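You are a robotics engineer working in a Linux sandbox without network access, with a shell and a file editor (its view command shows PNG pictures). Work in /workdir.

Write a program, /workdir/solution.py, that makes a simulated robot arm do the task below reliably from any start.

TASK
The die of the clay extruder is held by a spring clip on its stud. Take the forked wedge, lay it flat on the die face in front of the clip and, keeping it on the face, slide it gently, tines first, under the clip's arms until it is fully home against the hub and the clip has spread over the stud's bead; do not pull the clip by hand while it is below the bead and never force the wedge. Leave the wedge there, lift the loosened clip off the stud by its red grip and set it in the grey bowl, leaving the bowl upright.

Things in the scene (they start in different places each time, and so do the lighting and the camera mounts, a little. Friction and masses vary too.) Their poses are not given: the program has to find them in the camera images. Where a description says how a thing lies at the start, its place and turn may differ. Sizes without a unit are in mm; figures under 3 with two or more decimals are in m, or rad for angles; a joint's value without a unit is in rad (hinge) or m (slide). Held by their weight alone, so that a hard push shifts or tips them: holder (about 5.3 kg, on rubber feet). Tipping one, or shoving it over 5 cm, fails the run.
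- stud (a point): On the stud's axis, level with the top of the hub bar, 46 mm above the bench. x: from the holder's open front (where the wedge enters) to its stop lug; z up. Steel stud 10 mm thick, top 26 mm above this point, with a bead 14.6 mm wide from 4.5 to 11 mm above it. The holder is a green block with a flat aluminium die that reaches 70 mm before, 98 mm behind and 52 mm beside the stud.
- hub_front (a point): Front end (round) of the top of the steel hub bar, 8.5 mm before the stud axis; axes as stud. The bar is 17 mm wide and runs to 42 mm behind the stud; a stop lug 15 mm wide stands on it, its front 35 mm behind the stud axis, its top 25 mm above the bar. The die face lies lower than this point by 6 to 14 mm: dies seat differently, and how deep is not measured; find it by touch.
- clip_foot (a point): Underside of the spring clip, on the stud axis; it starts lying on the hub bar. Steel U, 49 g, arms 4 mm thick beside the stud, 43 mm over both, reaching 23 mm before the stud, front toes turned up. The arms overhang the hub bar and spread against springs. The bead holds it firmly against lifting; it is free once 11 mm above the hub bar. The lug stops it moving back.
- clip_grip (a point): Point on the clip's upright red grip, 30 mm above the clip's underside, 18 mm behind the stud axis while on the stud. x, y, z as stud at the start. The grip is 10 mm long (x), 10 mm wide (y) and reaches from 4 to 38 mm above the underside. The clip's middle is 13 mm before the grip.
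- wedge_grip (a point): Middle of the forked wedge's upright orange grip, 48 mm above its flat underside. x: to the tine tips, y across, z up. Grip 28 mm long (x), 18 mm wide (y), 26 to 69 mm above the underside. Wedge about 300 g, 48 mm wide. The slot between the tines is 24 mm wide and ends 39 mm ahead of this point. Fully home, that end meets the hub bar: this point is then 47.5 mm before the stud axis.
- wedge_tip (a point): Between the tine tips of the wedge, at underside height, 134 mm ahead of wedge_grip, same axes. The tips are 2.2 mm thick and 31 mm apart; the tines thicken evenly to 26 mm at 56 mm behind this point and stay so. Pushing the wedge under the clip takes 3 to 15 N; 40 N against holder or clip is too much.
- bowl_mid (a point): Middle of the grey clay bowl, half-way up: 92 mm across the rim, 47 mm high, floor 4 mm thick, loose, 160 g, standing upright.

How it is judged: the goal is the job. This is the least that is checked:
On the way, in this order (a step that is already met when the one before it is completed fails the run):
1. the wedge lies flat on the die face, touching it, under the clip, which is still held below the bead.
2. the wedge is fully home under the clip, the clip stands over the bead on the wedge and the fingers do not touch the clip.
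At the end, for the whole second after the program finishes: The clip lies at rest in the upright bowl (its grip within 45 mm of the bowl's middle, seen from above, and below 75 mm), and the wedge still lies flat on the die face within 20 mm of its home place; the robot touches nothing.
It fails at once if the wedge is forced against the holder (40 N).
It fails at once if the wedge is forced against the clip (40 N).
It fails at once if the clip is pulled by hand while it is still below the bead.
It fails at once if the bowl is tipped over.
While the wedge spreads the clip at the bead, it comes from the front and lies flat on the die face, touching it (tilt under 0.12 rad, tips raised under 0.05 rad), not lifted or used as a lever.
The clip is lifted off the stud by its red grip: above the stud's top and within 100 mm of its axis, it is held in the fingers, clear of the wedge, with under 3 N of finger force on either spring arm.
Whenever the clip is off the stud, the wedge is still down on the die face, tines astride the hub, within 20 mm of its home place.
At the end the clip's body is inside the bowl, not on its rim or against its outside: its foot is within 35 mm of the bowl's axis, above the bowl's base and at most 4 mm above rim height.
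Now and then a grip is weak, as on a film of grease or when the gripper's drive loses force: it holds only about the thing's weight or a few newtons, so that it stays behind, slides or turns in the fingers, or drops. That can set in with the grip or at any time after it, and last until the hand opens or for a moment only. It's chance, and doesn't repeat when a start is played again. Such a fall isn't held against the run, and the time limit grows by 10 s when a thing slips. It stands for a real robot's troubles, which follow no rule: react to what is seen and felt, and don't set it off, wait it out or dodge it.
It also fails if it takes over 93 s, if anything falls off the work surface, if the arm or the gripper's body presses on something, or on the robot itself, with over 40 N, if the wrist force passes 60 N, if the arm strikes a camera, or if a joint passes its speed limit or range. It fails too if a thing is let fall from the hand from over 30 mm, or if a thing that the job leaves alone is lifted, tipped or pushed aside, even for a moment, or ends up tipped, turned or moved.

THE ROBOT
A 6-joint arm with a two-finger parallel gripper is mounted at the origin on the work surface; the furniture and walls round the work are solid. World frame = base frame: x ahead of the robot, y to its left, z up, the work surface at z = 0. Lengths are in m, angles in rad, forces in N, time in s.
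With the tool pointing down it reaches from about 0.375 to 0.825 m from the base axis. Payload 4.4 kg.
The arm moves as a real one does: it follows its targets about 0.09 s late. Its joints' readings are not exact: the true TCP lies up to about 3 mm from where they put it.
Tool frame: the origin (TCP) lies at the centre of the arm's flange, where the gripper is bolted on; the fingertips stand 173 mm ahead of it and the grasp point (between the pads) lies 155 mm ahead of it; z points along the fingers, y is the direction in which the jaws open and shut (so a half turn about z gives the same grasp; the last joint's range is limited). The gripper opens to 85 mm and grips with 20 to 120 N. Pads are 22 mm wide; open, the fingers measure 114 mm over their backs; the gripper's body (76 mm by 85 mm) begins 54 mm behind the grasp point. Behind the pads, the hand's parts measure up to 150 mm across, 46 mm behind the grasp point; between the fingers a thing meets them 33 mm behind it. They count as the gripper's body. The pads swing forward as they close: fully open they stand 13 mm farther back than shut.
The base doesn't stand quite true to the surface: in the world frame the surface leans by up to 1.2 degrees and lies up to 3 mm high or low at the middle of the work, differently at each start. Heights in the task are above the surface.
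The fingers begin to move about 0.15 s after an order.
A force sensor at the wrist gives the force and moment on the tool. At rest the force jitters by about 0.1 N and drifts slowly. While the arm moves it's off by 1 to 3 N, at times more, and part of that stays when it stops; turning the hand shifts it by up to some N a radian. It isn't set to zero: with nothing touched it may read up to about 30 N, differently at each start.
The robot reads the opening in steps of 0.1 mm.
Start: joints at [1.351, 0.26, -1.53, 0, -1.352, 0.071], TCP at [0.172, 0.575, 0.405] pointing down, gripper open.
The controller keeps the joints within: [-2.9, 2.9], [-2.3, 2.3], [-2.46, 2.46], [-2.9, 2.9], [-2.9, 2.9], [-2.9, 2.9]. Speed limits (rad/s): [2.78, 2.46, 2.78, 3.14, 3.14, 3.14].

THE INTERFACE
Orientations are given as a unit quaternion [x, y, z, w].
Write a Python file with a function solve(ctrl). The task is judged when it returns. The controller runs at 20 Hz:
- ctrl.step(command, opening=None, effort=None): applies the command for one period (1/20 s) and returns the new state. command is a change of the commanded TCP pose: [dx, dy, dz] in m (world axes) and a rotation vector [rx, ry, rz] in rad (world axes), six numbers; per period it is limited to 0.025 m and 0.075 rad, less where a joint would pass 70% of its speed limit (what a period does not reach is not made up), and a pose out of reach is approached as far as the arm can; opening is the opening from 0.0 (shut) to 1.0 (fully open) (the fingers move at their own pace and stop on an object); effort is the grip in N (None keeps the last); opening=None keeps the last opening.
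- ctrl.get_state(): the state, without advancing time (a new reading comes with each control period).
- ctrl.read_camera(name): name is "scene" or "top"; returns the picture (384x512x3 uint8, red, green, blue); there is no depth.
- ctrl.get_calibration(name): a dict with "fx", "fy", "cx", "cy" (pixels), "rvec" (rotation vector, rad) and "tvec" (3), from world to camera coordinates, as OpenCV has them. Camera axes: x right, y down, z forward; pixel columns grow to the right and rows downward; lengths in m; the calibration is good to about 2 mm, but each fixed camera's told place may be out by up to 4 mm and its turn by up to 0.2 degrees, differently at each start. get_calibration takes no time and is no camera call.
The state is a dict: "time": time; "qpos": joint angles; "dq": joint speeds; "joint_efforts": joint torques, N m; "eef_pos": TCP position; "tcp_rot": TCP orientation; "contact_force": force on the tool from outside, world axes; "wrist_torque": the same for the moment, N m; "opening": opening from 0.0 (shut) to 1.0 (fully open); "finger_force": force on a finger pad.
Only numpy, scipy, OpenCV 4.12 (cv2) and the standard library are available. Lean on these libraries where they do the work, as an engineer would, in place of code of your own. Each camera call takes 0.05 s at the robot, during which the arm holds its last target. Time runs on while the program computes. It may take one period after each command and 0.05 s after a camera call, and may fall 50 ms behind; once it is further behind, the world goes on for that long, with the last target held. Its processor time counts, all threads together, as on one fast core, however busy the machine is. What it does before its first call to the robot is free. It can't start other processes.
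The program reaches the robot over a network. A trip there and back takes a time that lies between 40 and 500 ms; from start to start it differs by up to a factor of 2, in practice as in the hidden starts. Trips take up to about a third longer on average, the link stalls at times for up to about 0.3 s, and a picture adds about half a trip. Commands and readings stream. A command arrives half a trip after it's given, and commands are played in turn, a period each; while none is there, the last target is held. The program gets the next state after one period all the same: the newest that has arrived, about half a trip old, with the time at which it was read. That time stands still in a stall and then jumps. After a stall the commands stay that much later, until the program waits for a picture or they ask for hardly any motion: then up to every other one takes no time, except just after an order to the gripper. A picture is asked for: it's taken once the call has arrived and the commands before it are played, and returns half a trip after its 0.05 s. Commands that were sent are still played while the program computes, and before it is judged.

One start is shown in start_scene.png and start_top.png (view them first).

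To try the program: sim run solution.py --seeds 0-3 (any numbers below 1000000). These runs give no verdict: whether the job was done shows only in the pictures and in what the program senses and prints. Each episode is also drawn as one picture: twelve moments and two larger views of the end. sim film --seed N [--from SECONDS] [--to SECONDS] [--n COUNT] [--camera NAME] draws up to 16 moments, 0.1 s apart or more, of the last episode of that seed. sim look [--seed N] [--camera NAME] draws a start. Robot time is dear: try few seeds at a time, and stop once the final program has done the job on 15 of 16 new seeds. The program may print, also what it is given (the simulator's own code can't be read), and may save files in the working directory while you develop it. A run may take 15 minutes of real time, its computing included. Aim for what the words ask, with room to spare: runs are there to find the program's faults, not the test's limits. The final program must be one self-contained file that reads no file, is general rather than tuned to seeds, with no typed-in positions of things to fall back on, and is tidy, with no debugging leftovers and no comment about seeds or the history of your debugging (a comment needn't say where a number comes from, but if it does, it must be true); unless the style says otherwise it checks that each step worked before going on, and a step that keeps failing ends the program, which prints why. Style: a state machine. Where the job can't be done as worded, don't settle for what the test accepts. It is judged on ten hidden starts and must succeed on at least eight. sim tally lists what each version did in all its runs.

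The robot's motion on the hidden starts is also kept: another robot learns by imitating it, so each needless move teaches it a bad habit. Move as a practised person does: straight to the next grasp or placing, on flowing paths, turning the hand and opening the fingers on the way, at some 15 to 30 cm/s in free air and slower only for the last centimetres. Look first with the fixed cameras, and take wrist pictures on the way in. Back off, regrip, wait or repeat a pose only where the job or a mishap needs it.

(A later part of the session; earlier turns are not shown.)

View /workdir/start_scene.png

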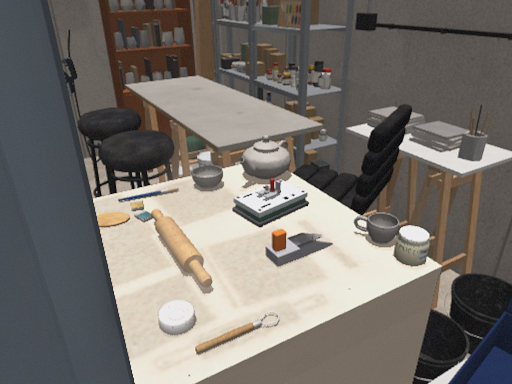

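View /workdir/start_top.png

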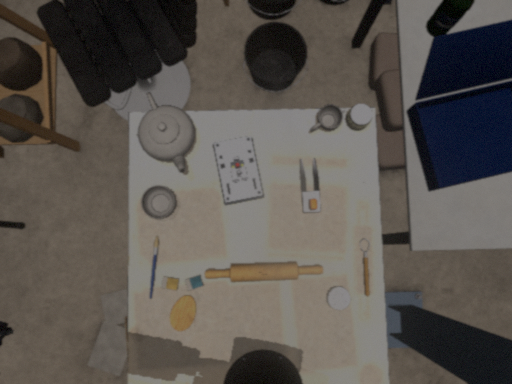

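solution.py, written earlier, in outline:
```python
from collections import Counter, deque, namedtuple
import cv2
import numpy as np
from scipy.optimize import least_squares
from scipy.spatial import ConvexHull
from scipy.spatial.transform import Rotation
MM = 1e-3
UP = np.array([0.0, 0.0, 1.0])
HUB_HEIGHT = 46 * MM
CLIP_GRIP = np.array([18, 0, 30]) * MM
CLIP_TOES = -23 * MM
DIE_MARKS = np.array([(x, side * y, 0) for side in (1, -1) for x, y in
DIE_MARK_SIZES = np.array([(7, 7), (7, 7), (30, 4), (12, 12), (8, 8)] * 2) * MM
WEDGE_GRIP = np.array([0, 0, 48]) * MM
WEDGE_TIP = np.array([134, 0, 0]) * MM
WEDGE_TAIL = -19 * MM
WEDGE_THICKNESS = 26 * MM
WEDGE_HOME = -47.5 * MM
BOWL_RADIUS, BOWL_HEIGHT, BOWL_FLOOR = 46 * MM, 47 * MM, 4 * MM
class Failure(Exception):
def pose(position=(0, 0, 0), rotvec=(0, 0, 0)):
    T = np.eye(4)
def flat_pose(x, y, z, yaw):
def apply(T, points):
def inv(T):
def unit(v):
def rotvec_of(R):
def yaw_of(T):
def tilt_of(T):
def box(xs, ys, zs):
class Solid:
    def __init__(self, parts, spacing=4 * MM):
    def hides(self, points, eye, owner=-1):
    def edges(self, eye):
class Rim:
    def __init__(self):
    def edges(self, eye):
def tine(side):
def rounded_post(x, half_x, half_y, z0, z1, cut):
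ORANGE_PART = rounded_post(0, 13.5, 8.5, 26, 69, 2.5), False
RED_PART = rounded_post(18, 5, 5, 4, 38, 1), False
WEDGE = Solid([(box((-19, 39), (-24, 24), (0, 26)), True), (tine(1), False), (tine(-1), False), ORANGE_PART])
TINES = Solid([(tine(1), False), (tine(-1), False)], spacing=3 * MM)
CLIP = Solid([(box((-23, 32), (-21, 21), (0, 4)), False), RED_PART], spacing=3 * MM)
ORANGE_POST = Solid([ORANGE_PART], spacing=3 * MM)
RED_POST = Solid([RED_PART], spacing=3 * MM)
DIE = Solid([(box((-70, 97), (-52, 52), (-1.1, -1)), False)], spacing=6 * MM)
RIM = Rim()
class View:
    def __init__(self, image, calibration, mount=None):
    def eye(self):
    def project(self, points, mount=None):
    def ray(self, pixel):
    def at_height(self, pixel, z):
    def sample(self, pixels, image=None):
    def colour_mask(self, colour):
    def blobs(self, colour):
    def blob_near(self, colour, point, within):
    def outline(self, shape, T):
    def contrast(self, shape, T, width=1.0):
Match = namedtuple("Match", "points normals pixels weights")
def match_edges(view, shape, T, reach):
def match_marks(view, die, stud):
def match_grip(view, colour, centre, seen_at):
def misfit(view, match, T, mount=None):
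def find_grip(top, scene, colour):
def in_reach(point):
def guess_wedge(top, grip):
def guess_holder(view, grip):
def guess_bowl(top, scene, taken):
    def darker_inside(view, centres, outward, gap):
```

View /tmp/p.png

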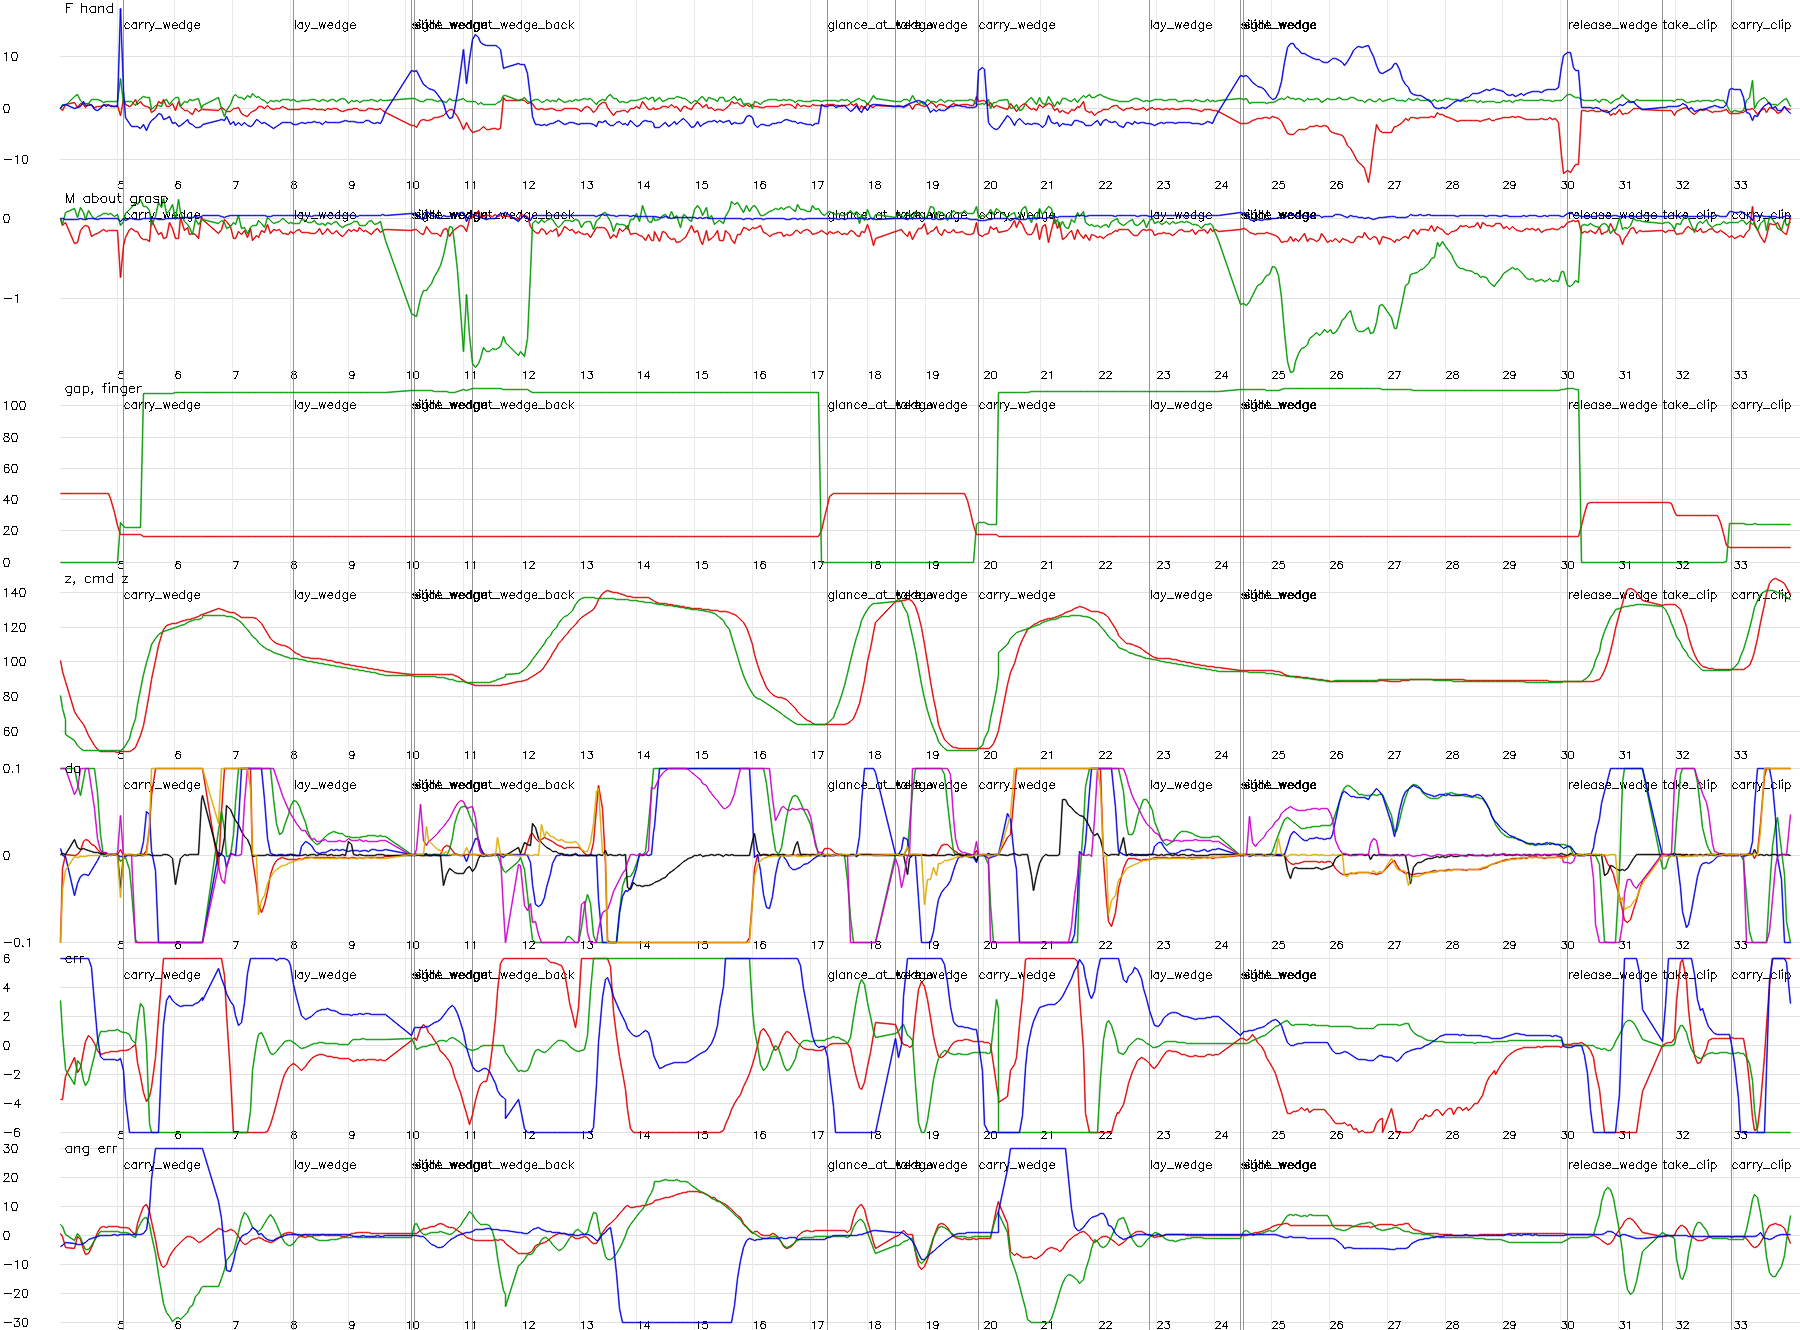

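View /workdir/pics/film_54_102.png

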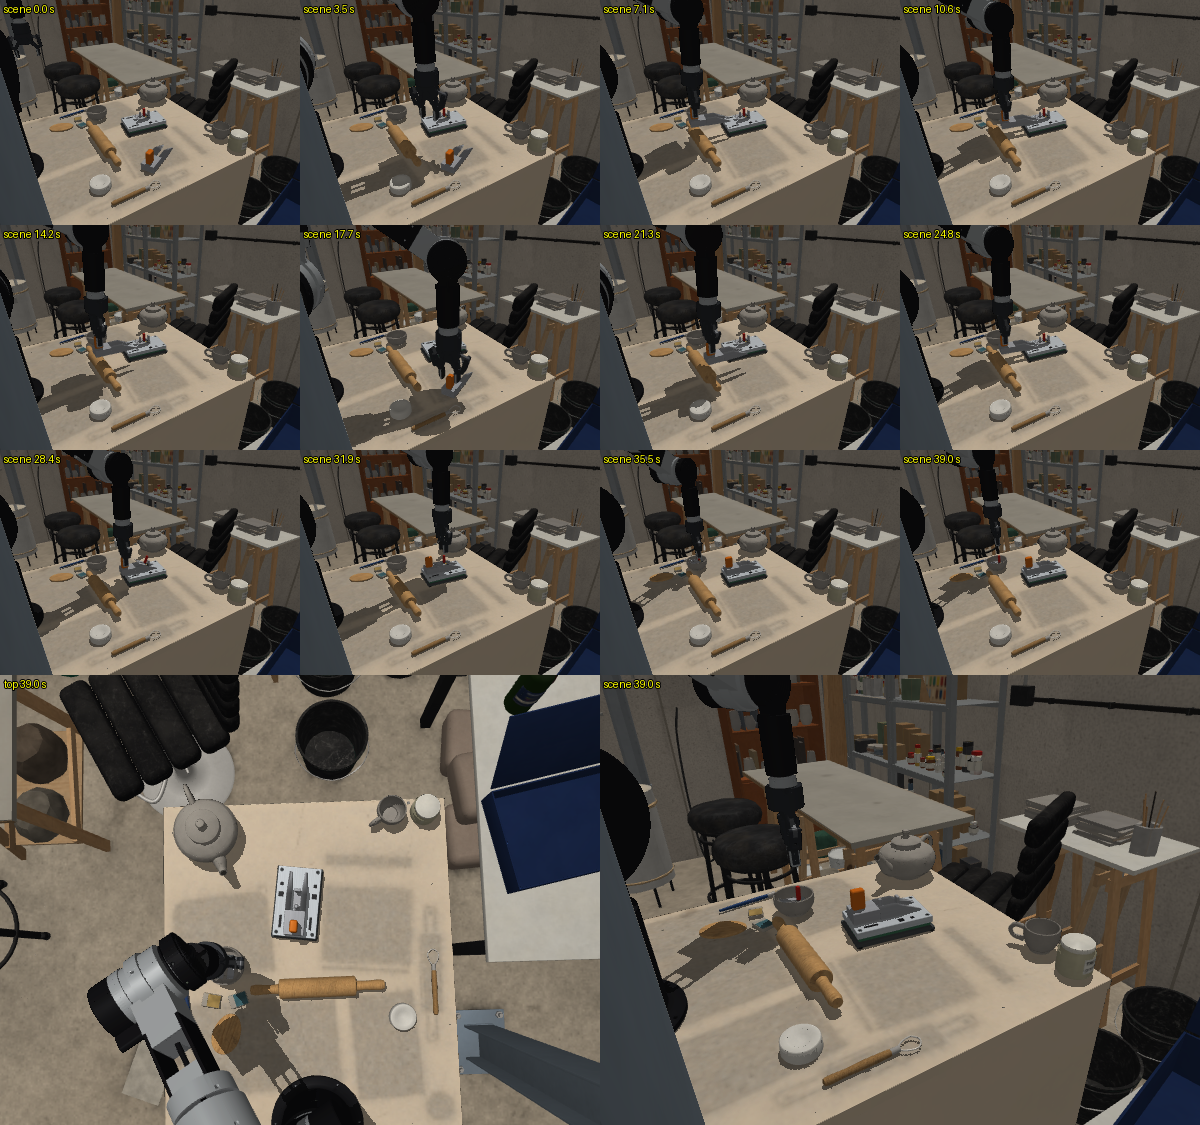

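```bash
cd /workdir && cat dev/tail.py; python3 dev/plot.py 55156 9 12.5 /tmp/p.png; python3 dev/plot.py 55156 23.5 28.5 /tmp/q.png; cat dev/rec.py
```

View /tmp/p.png

View /tmp/q.png

```text
import pickle,numpy as np,sys
np.set_printoptions(precision=1,suppress=True,linewidth=200)
L=[s for s in pickle.load(open(f'runs/{sys.argv[1]}.pkl','rb'))['log'] if float(sys.argv[2])<s['time']<float(sys.argv[3])];z=L[0]['contact_force'];m=L[0]['wrist_torque']
for s in L[::int(sys.argv[4]) if len(sys.argv)>4 else 1]:print(s['tag'],round(s['time'],2),s['eef_pos']*1e3,s['cmd'][:3]*1e3,s['contact_force']-z,(s['wrist_torque']-m).round(2).tolist(),round(s['opening']*85,1),round(s['finger_force'],1),s['op'])


import pickle, traceback
_solve = solve
_TAG=['']; np.set_printoptions(precision=2,suppress=True)
class _Rec:
    def __init__(s, c):
        s.c = c; s.log = []; s.pics = []; s.sum=np.zeros(3); s.cal={n:c.get_calibration(n) for n in('top','scene')}
        s.key='%05d'%(int(abs(s.cal['top']['tvec'][0])*1e9)%100000); print('key',s.key)
    def save(s): pickle.dump(dict(log=s.log,pics=s.pics,cal=s.cal),open(f'/workdir/runs/{s.key}.pkl','wb'))
    def step(s, cmd, opening=None, effort=None):
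        if '_inject' in globals(): opening, effort = _inject(s, opening, effort)
        st = s.c.step(cmd, opening=opening, effort=effort); s.sum=s.sum+np.array(cmd[:3]); s.log.append(dict(st, cmd=np.array(cmd), sum=s.sum, op=opening, tag=_TAG[0]))
        if len(s.log)%20==0: s.save()
        return st
    def get_state(s): return s.c.get_state()
    def get_calibration(s, n): return s.c.get_calibration(n)
    def read_camera(s, n):
        im = s.c.read_camera(n); s.pics.append((n, _TAG[0], len(s.log), im, s.c.get_state())); return im
def solve(ctrl):
    r = _Rec(ctrl)
    try: _solve(r)
    except Exception: print(traceback.format_exc())
    finally: r.save()
```

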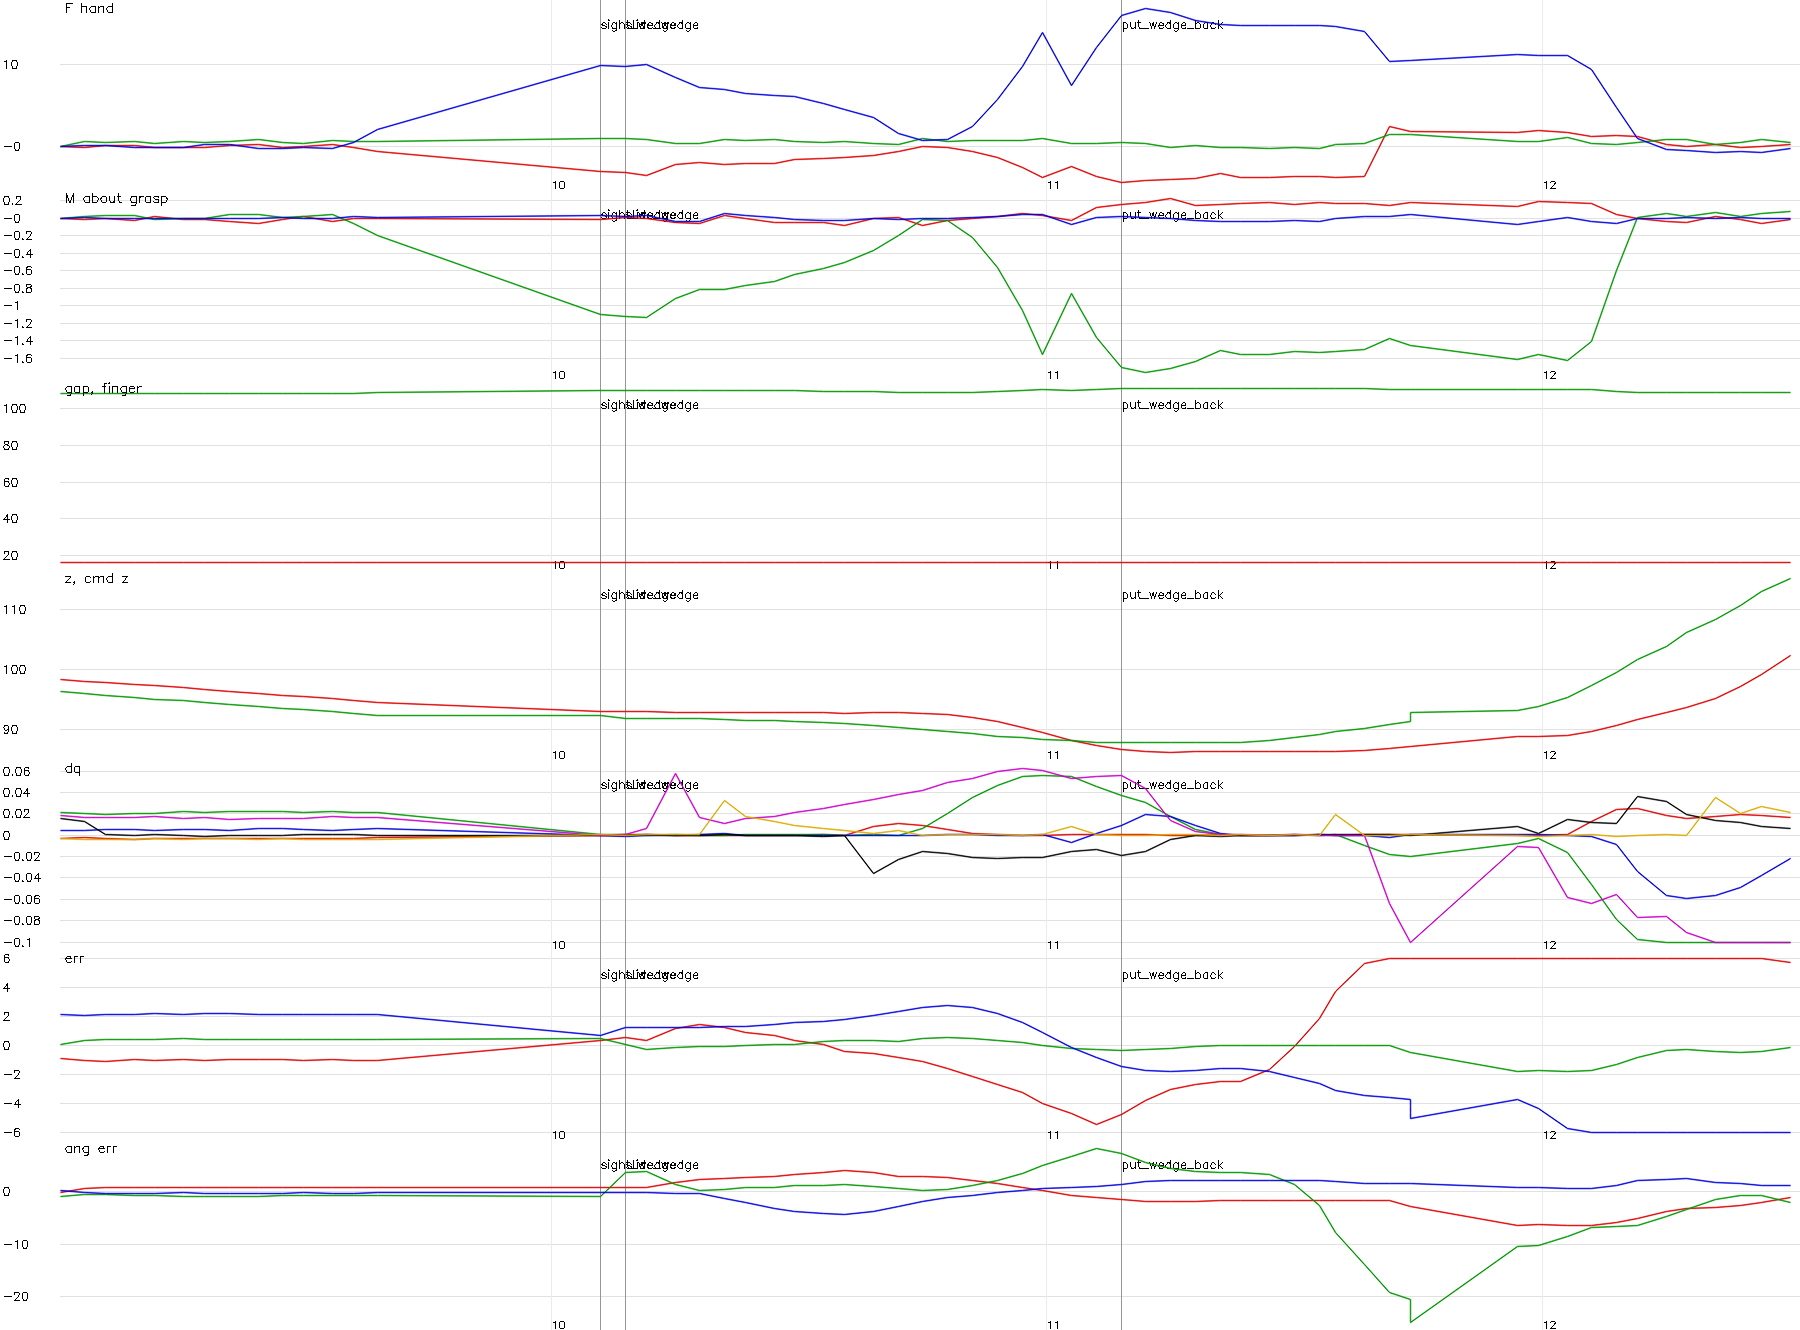

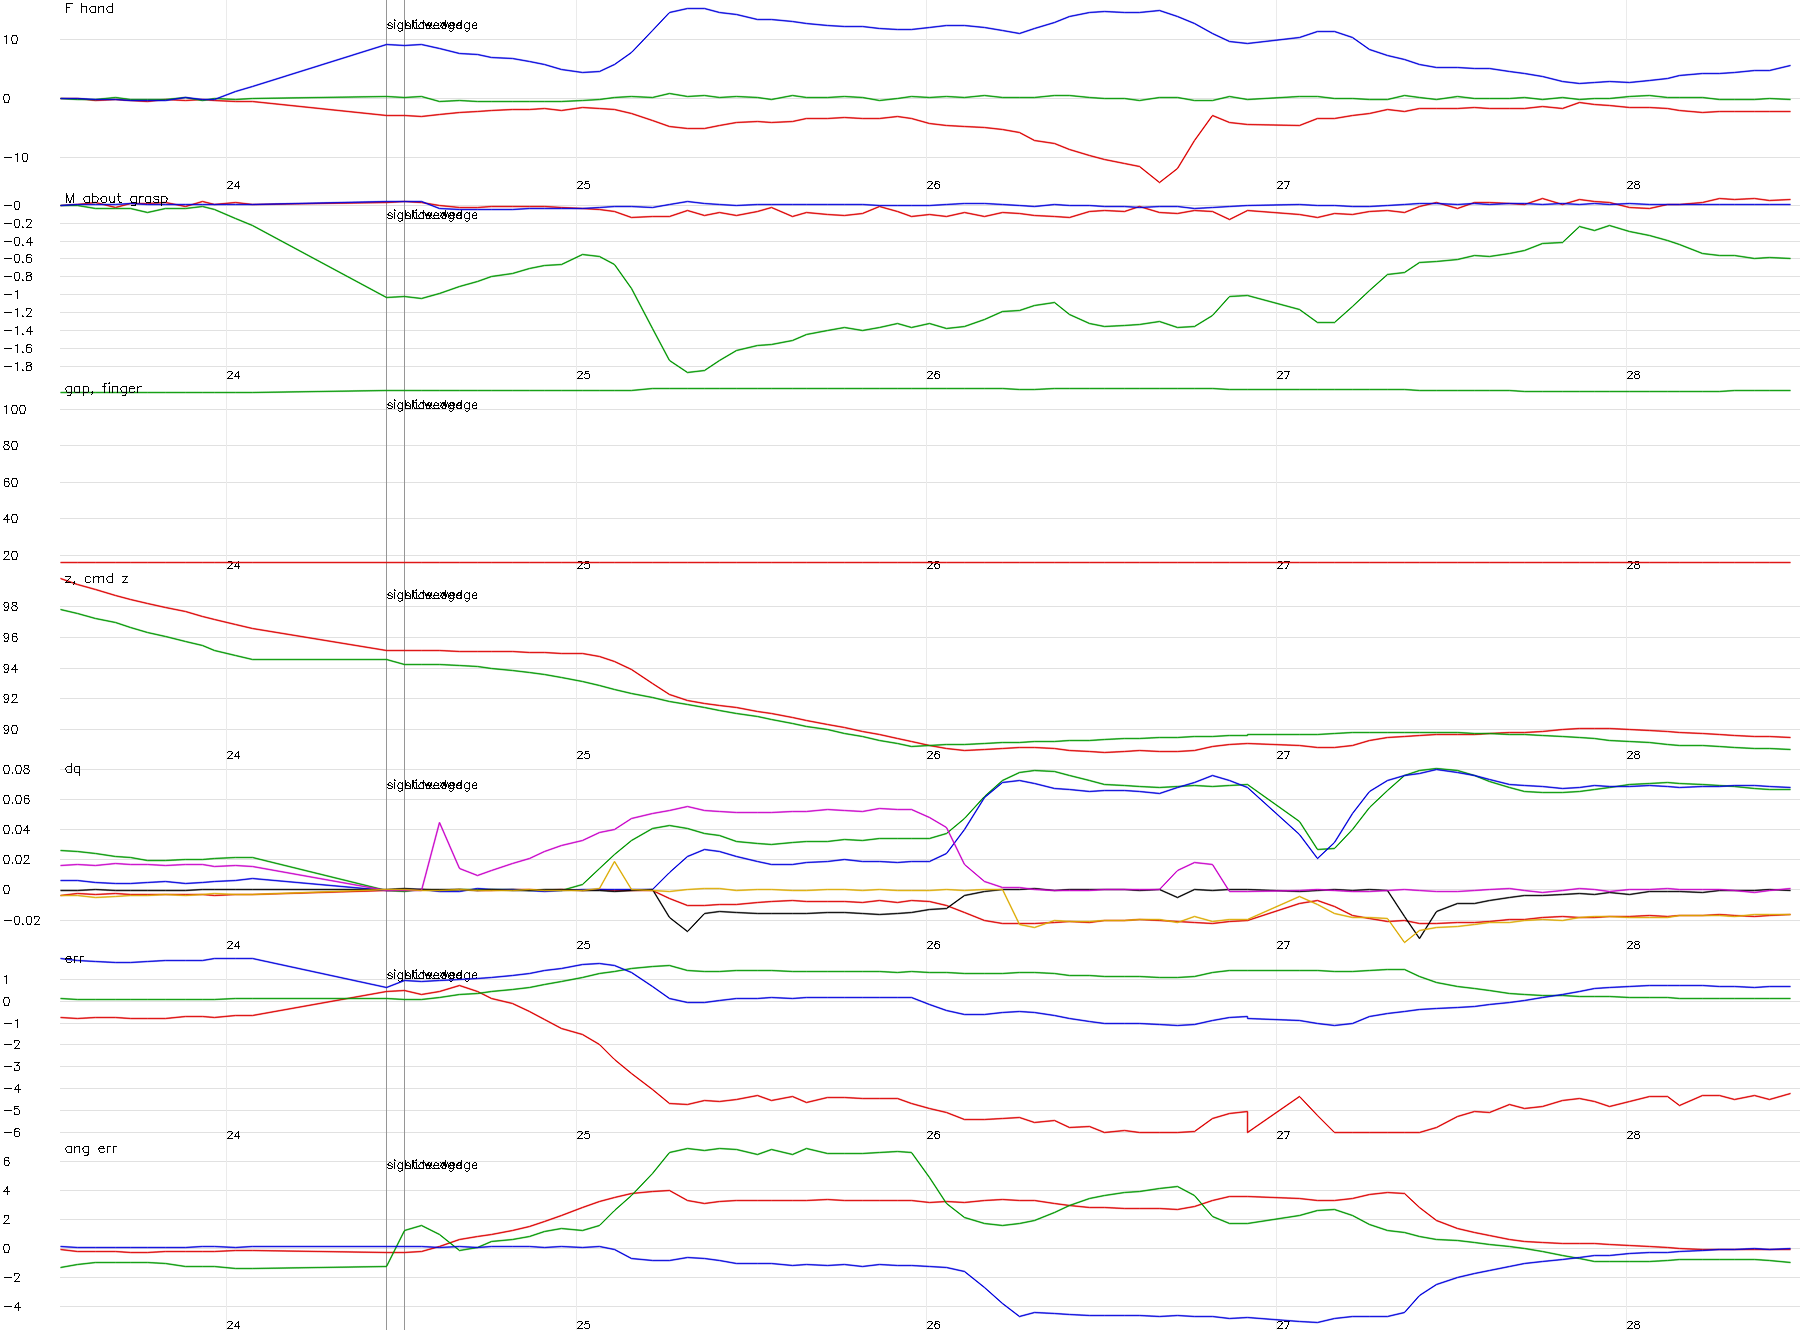

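```bash
cd /workdir && cat > dev/sink.py <<'E'
import sys,pickle,numpy as np
sys.path.insert(0,'/workdir')
import solution as S
from scipy.spatial.transform import Rotation as Rot
np.set_printoptions(precision=1,suppress=True,linewidth=200)
for key in sys.argv[1:]:
    d=pickle.load(open(f'runs/{key}.pkl','rb'));L=d['log']
    top,scene=[S.View(p[3],d['cal'][p[0]]) for p in d['pics'][:2]]
    j=S.Job.__new__(S.Job);j.layout=S.survey(top,scene)
    print(key, 'depth',(S.inv(j.layout.die)@j.layout.stud)[2,3]*1e3)
    zero=None
    for i,s in enumerate(L):
        if s['tag']=='lay_wedge' and L[i-1]['tag']!='lay_wedge': zero=np.median([q['contact_force'] for q in L[i-7:i]],axis=0)
        if s['tag'] in('slide_wedge','sight_wedge') and i%2==0:
            h=S.pose(s['eef_pos'],Rot.from_quat(s['tcp_rot']).as_rotvec())@S.TCP_TO_HAND
            p=j.lane_place(h)*1e3
            if p[0]<-85: print(' ',round(s['time'],2),p,round(-(S.inv(j.layout.die)@h)[2,0],3),(s['contact_force']-zero)@j.layout.die[:3,:3])
E
python3 dev/sink.py 55156 11900 63001
```

```text
55156 depth 11.008493286252335
  10.1 [-152.2    0.4   -3.9] 0.071 [-2.5  0.3 10.4]
  10.19 [-152.2    0.4   -3.9] 0.071 [-3.   0.2 10.5]
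  10.3 [-150.3    0.9   -3.4] 0.066 [-1.5 -0.3  7.6]
  10.39 [-149.9    1.1   -3.3] 0.065 [-1.8  0.1  6.9]
  10.49 [-149.2    1.2   -3.1] 0.064 [-1.3 -0.1  6.4]
  10.59 [-148.2    1.5   -2.8] 0.061 [-1.1 -0.1  4.8]
  10.7 [-146.5    1.5   -2.3] 0.057 [-0.6 -0.4  1.8]
  10.8 [-144.9    1.7   -2.1] 0.053 [-0.1 -0.1  1. ]
  10.9 [-143.6    1.5   -3. ] 0.051 [-1.2  0.   6. ]
  10.99 [-142.5    1.2   -4.6] 0.049 [-3.2  0.3 14.4]
  11.1 [-141.6    0.9   -6.5] 0.049 [-3.1 -0.3 12.6]
  24.51 [-153.3    0.1   -1.7] 0.071 [-2.1  0.2  9.3]
  24.61 [-152.9    0.2   -1.6] 0.07 [-2.  -0.5  8.7]
  24.72 [-152.1    0.5   -1.4] 0.068 [-1.7 -0.4  7.7]
  24.82 [-151.5    0.6   -1.2] 0.066 [-1.4 -0.5  7.1]
  24.91 [-150.8    0.8   -1.1] 0.064 [-1.3 -0.5  6.1]
  25.02 [-149.6    1.2   -0.8] 0.062 [-1.2 -0.4  4.6]
  25.11 [-148.7    1.4   -1. ] 0.059 [-1.5  0.1  5.9]
  25.22 [-147.7    1.7   -2.2] 0.058 [-2.9  0.1 11.9]
  25.32 [-146.     1.5   -3. ] 0.056 [-4.1  0.4 15.8]
  25.41 [-143.2    1.5   -2.8] 0.051 [-3.7  0.1 15. ]
  25.52 [-140.3    1.5   -2.6] 0.047 [-3.3  0.1 13.7]
  25.62 [-137.8    1.5   -2.4] 0.043 [-3.2  0.4 13.3]
  25.72 [-135.2    1.5   -2.3] 0.039 [-2.8  0.2 12.6]
  25.82 [-132.6    1.5   -2.2] 0.035 [-3.   0.2 12.4]
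  25.92 [-130.1    1.4   -2.1] 0.03 [-2.7 -0.1 11.9]
  26.01 [-127.8    1.4   -2.1] 0.027 [-3.9  0.2 12.4]
  26.11 [-125.6    1.4   -2.1] 0.024 [-4.3  0.2 12.6]
  26.22 [-122.9    1.4   -1.9] 0.024 [-4.9  0.2 11.9]
  26.31 [-120.5    1.4   -1.8] 0.024 [-6.7  0.2 12.2]
  26.41 [-118.2    1.3   -2.2] 0.025 [-8.3  0.6 14.3]
  26.51 [-115.9    1.3   -2.4] 0.026 [-9.9  0.1 15.2]
  26.61 [-113.4    1.3   -2.3] 0.026 [-11.2  -0.3  15.1]
  26.72 [-110.9    1.2   -2.4] 0.026 [-11.5   0.2  14.5]
  26.82 [-107.3    1.5   -1.8] 0.024 [-2.6 -0.3 11.2]
  26.92 [-104.4    1.5   -1.5] 0.024 [-4.2 -0.1  9.6]
  26.92 [-104.4    1.5   -1.5] 0.024 [-4.2 -0.1  9.6]
  27.12 [-100.7    1.5   -1.9] 0.025 [-3.1  0.4 11.7]
  27.22 [-99.4   1.5  -1.7] 0.024 [-2.6  0.1 10.5]
  27.32 [-96.5   1.6  -1.1] 0.023 [-1.7 -0.2  7.4]
  27.41 [-93.7   1.3  -0.8] 0.023 [-1.4  0.2  6. ]
  27.52 [-90.2   0.8  -0.7] 0.023 [-1.6  0.4  5.4]
  27.61 [-87.4   0.6  -0.6] 0.022 [-1.5  0.   5.2]
11900 depth 10.264544859866984
  8.52 [-154.1    0.1   -1.4] 0.021 [-1.5 -0.1  7.6]
  8.61 [-154.1    0.1   -1.4] 0.021 [-1.6 -0.1  7.5]
  8.71 [-154.1    0.1   -1.4] 0.021 [-2.  -0.1  7.4]
  8.82 [-153.2   -0.    -1. ] 0.02 [-1.1  0.3  5. ]
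  8.92 [-152.    -0.1   -0.9] 0.02 [-0.8  0.3  4.9]
  9.01 [-150.4   -0.3   -1.1] 0.02 [-0.8 -0.1  5.7]
  9.12 [-148.8   -0.5   -1.5] 0.021 [-1.7 -0.4  8. ]
  9.21 [-147.    -0.7   -1.6] 0.021 [-1.9  0.1  7.9]
  9.31 [-144.8   -0.9   -1.6] 0.021 [-1.9  0.2  7.8]
  9.41 [-142.3   -1.2   -1.5] 0.021 [-1.4  0.1  7.2]
  9.51 [-139.7   -1.5   -1.5] 0.021 [-1.9  0.7  7.3]
  9.61 [-137.1   -1.5   -1.5] 0.021 [-1.8 -0.1  7.7]
  9.72 [-134.4   -1.1   -1.6] 0.021 [-2.  -0.3  8.1]
  9.82 [-131.9   -0.9   -1.5] 0.021 [-1.6 -0.3  7.2]
  9.92 [-129.3   -0.8   -1.4] 0.021 [-1.3  0.2  6.2]
  10.02 [-126.6   -0.8   -1.3] 0.021 [-1.4 -0.1  6. ]
  10.11 [-124.4   -0.8   -1.4] 0.021 [-2.7  0.3  6.6]
  10.22 [-121.8   -0.8   -1.6] 0.022 [-2.7 -0.2  7.3]
  10.32 [-119.4   -0.8   -1.7] 0.022 [-4.5  0.   7.7]
  10.42 [-116.5   -0.8   -1.6] 0.022 [-6.5  0.3  7.5]
  10.52 [-114.3   -0.7   -1.8] 0.022 [-7.9 -0.1  8.4]
  10.61 [-112.1   -0.8   -1.9] 0.023 [-8.8  0.2  8.9]
  10.72 [-109.5   -0.7   -2. ] 0.023 [-12.1  -0.3   9.5]
  10.82 [-106.6   -0.8   -2. ] 0.022 [-5.7  0.1  8.1]
  10.91 [-103.3   -0.8   -1.4] 0.02 [-2.3 -0.2  5. ]
  11.02 [-100.3   -0.8   -1.3] 0.02 [-2.5  0.3  4.6]
  11.02 [-100.3   -0.8   -1.3] 0.02 [-2.5  0.3  4.6]
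  11.02 [-100.3   -0.8   -1.3] 0.02 [-2.5  0.3  4.6]
  11.31 [-96.4  -0.8  -1.8] 0.021 [-1.4  0.1  7.2]
  11.41 [-95.9  -0.9  -1.5] 0.021 [-1.4  0.2  5.7]
  11.51 [-93.9  -1.   -0.8] 0.019 [-0.6  0.   2.1]
  11.62 [-91.1  -0.8  -0.7] 0.019 [-0.2 -0.1  1.3]
  11.71 [-88.6  -0.7  -1.2] 0.02 [-1.1 -0.2  3.6]
  11.81 [-86.1  -0.8  -1.9] 0.021 [-1.8 -0.4  7.5]
63001 depth 10.666544421083806
Traceback (most recent call last):
  File "/workdir/dev/sink.py", line 17, in <module>
    if p[0]<-85: print(' ',round(s['time'],2),p,round(-(S.inv(j.layout.die)@h)[2,0],3),(s['contact_force']-zero)@j.layout.die[:3,:3])
                                                                                        ~~~~~~~~~~~~~~~~~~^~~~~
TypeError: unsupported operand type(s) for -: 'float' and 'NoneType'
```

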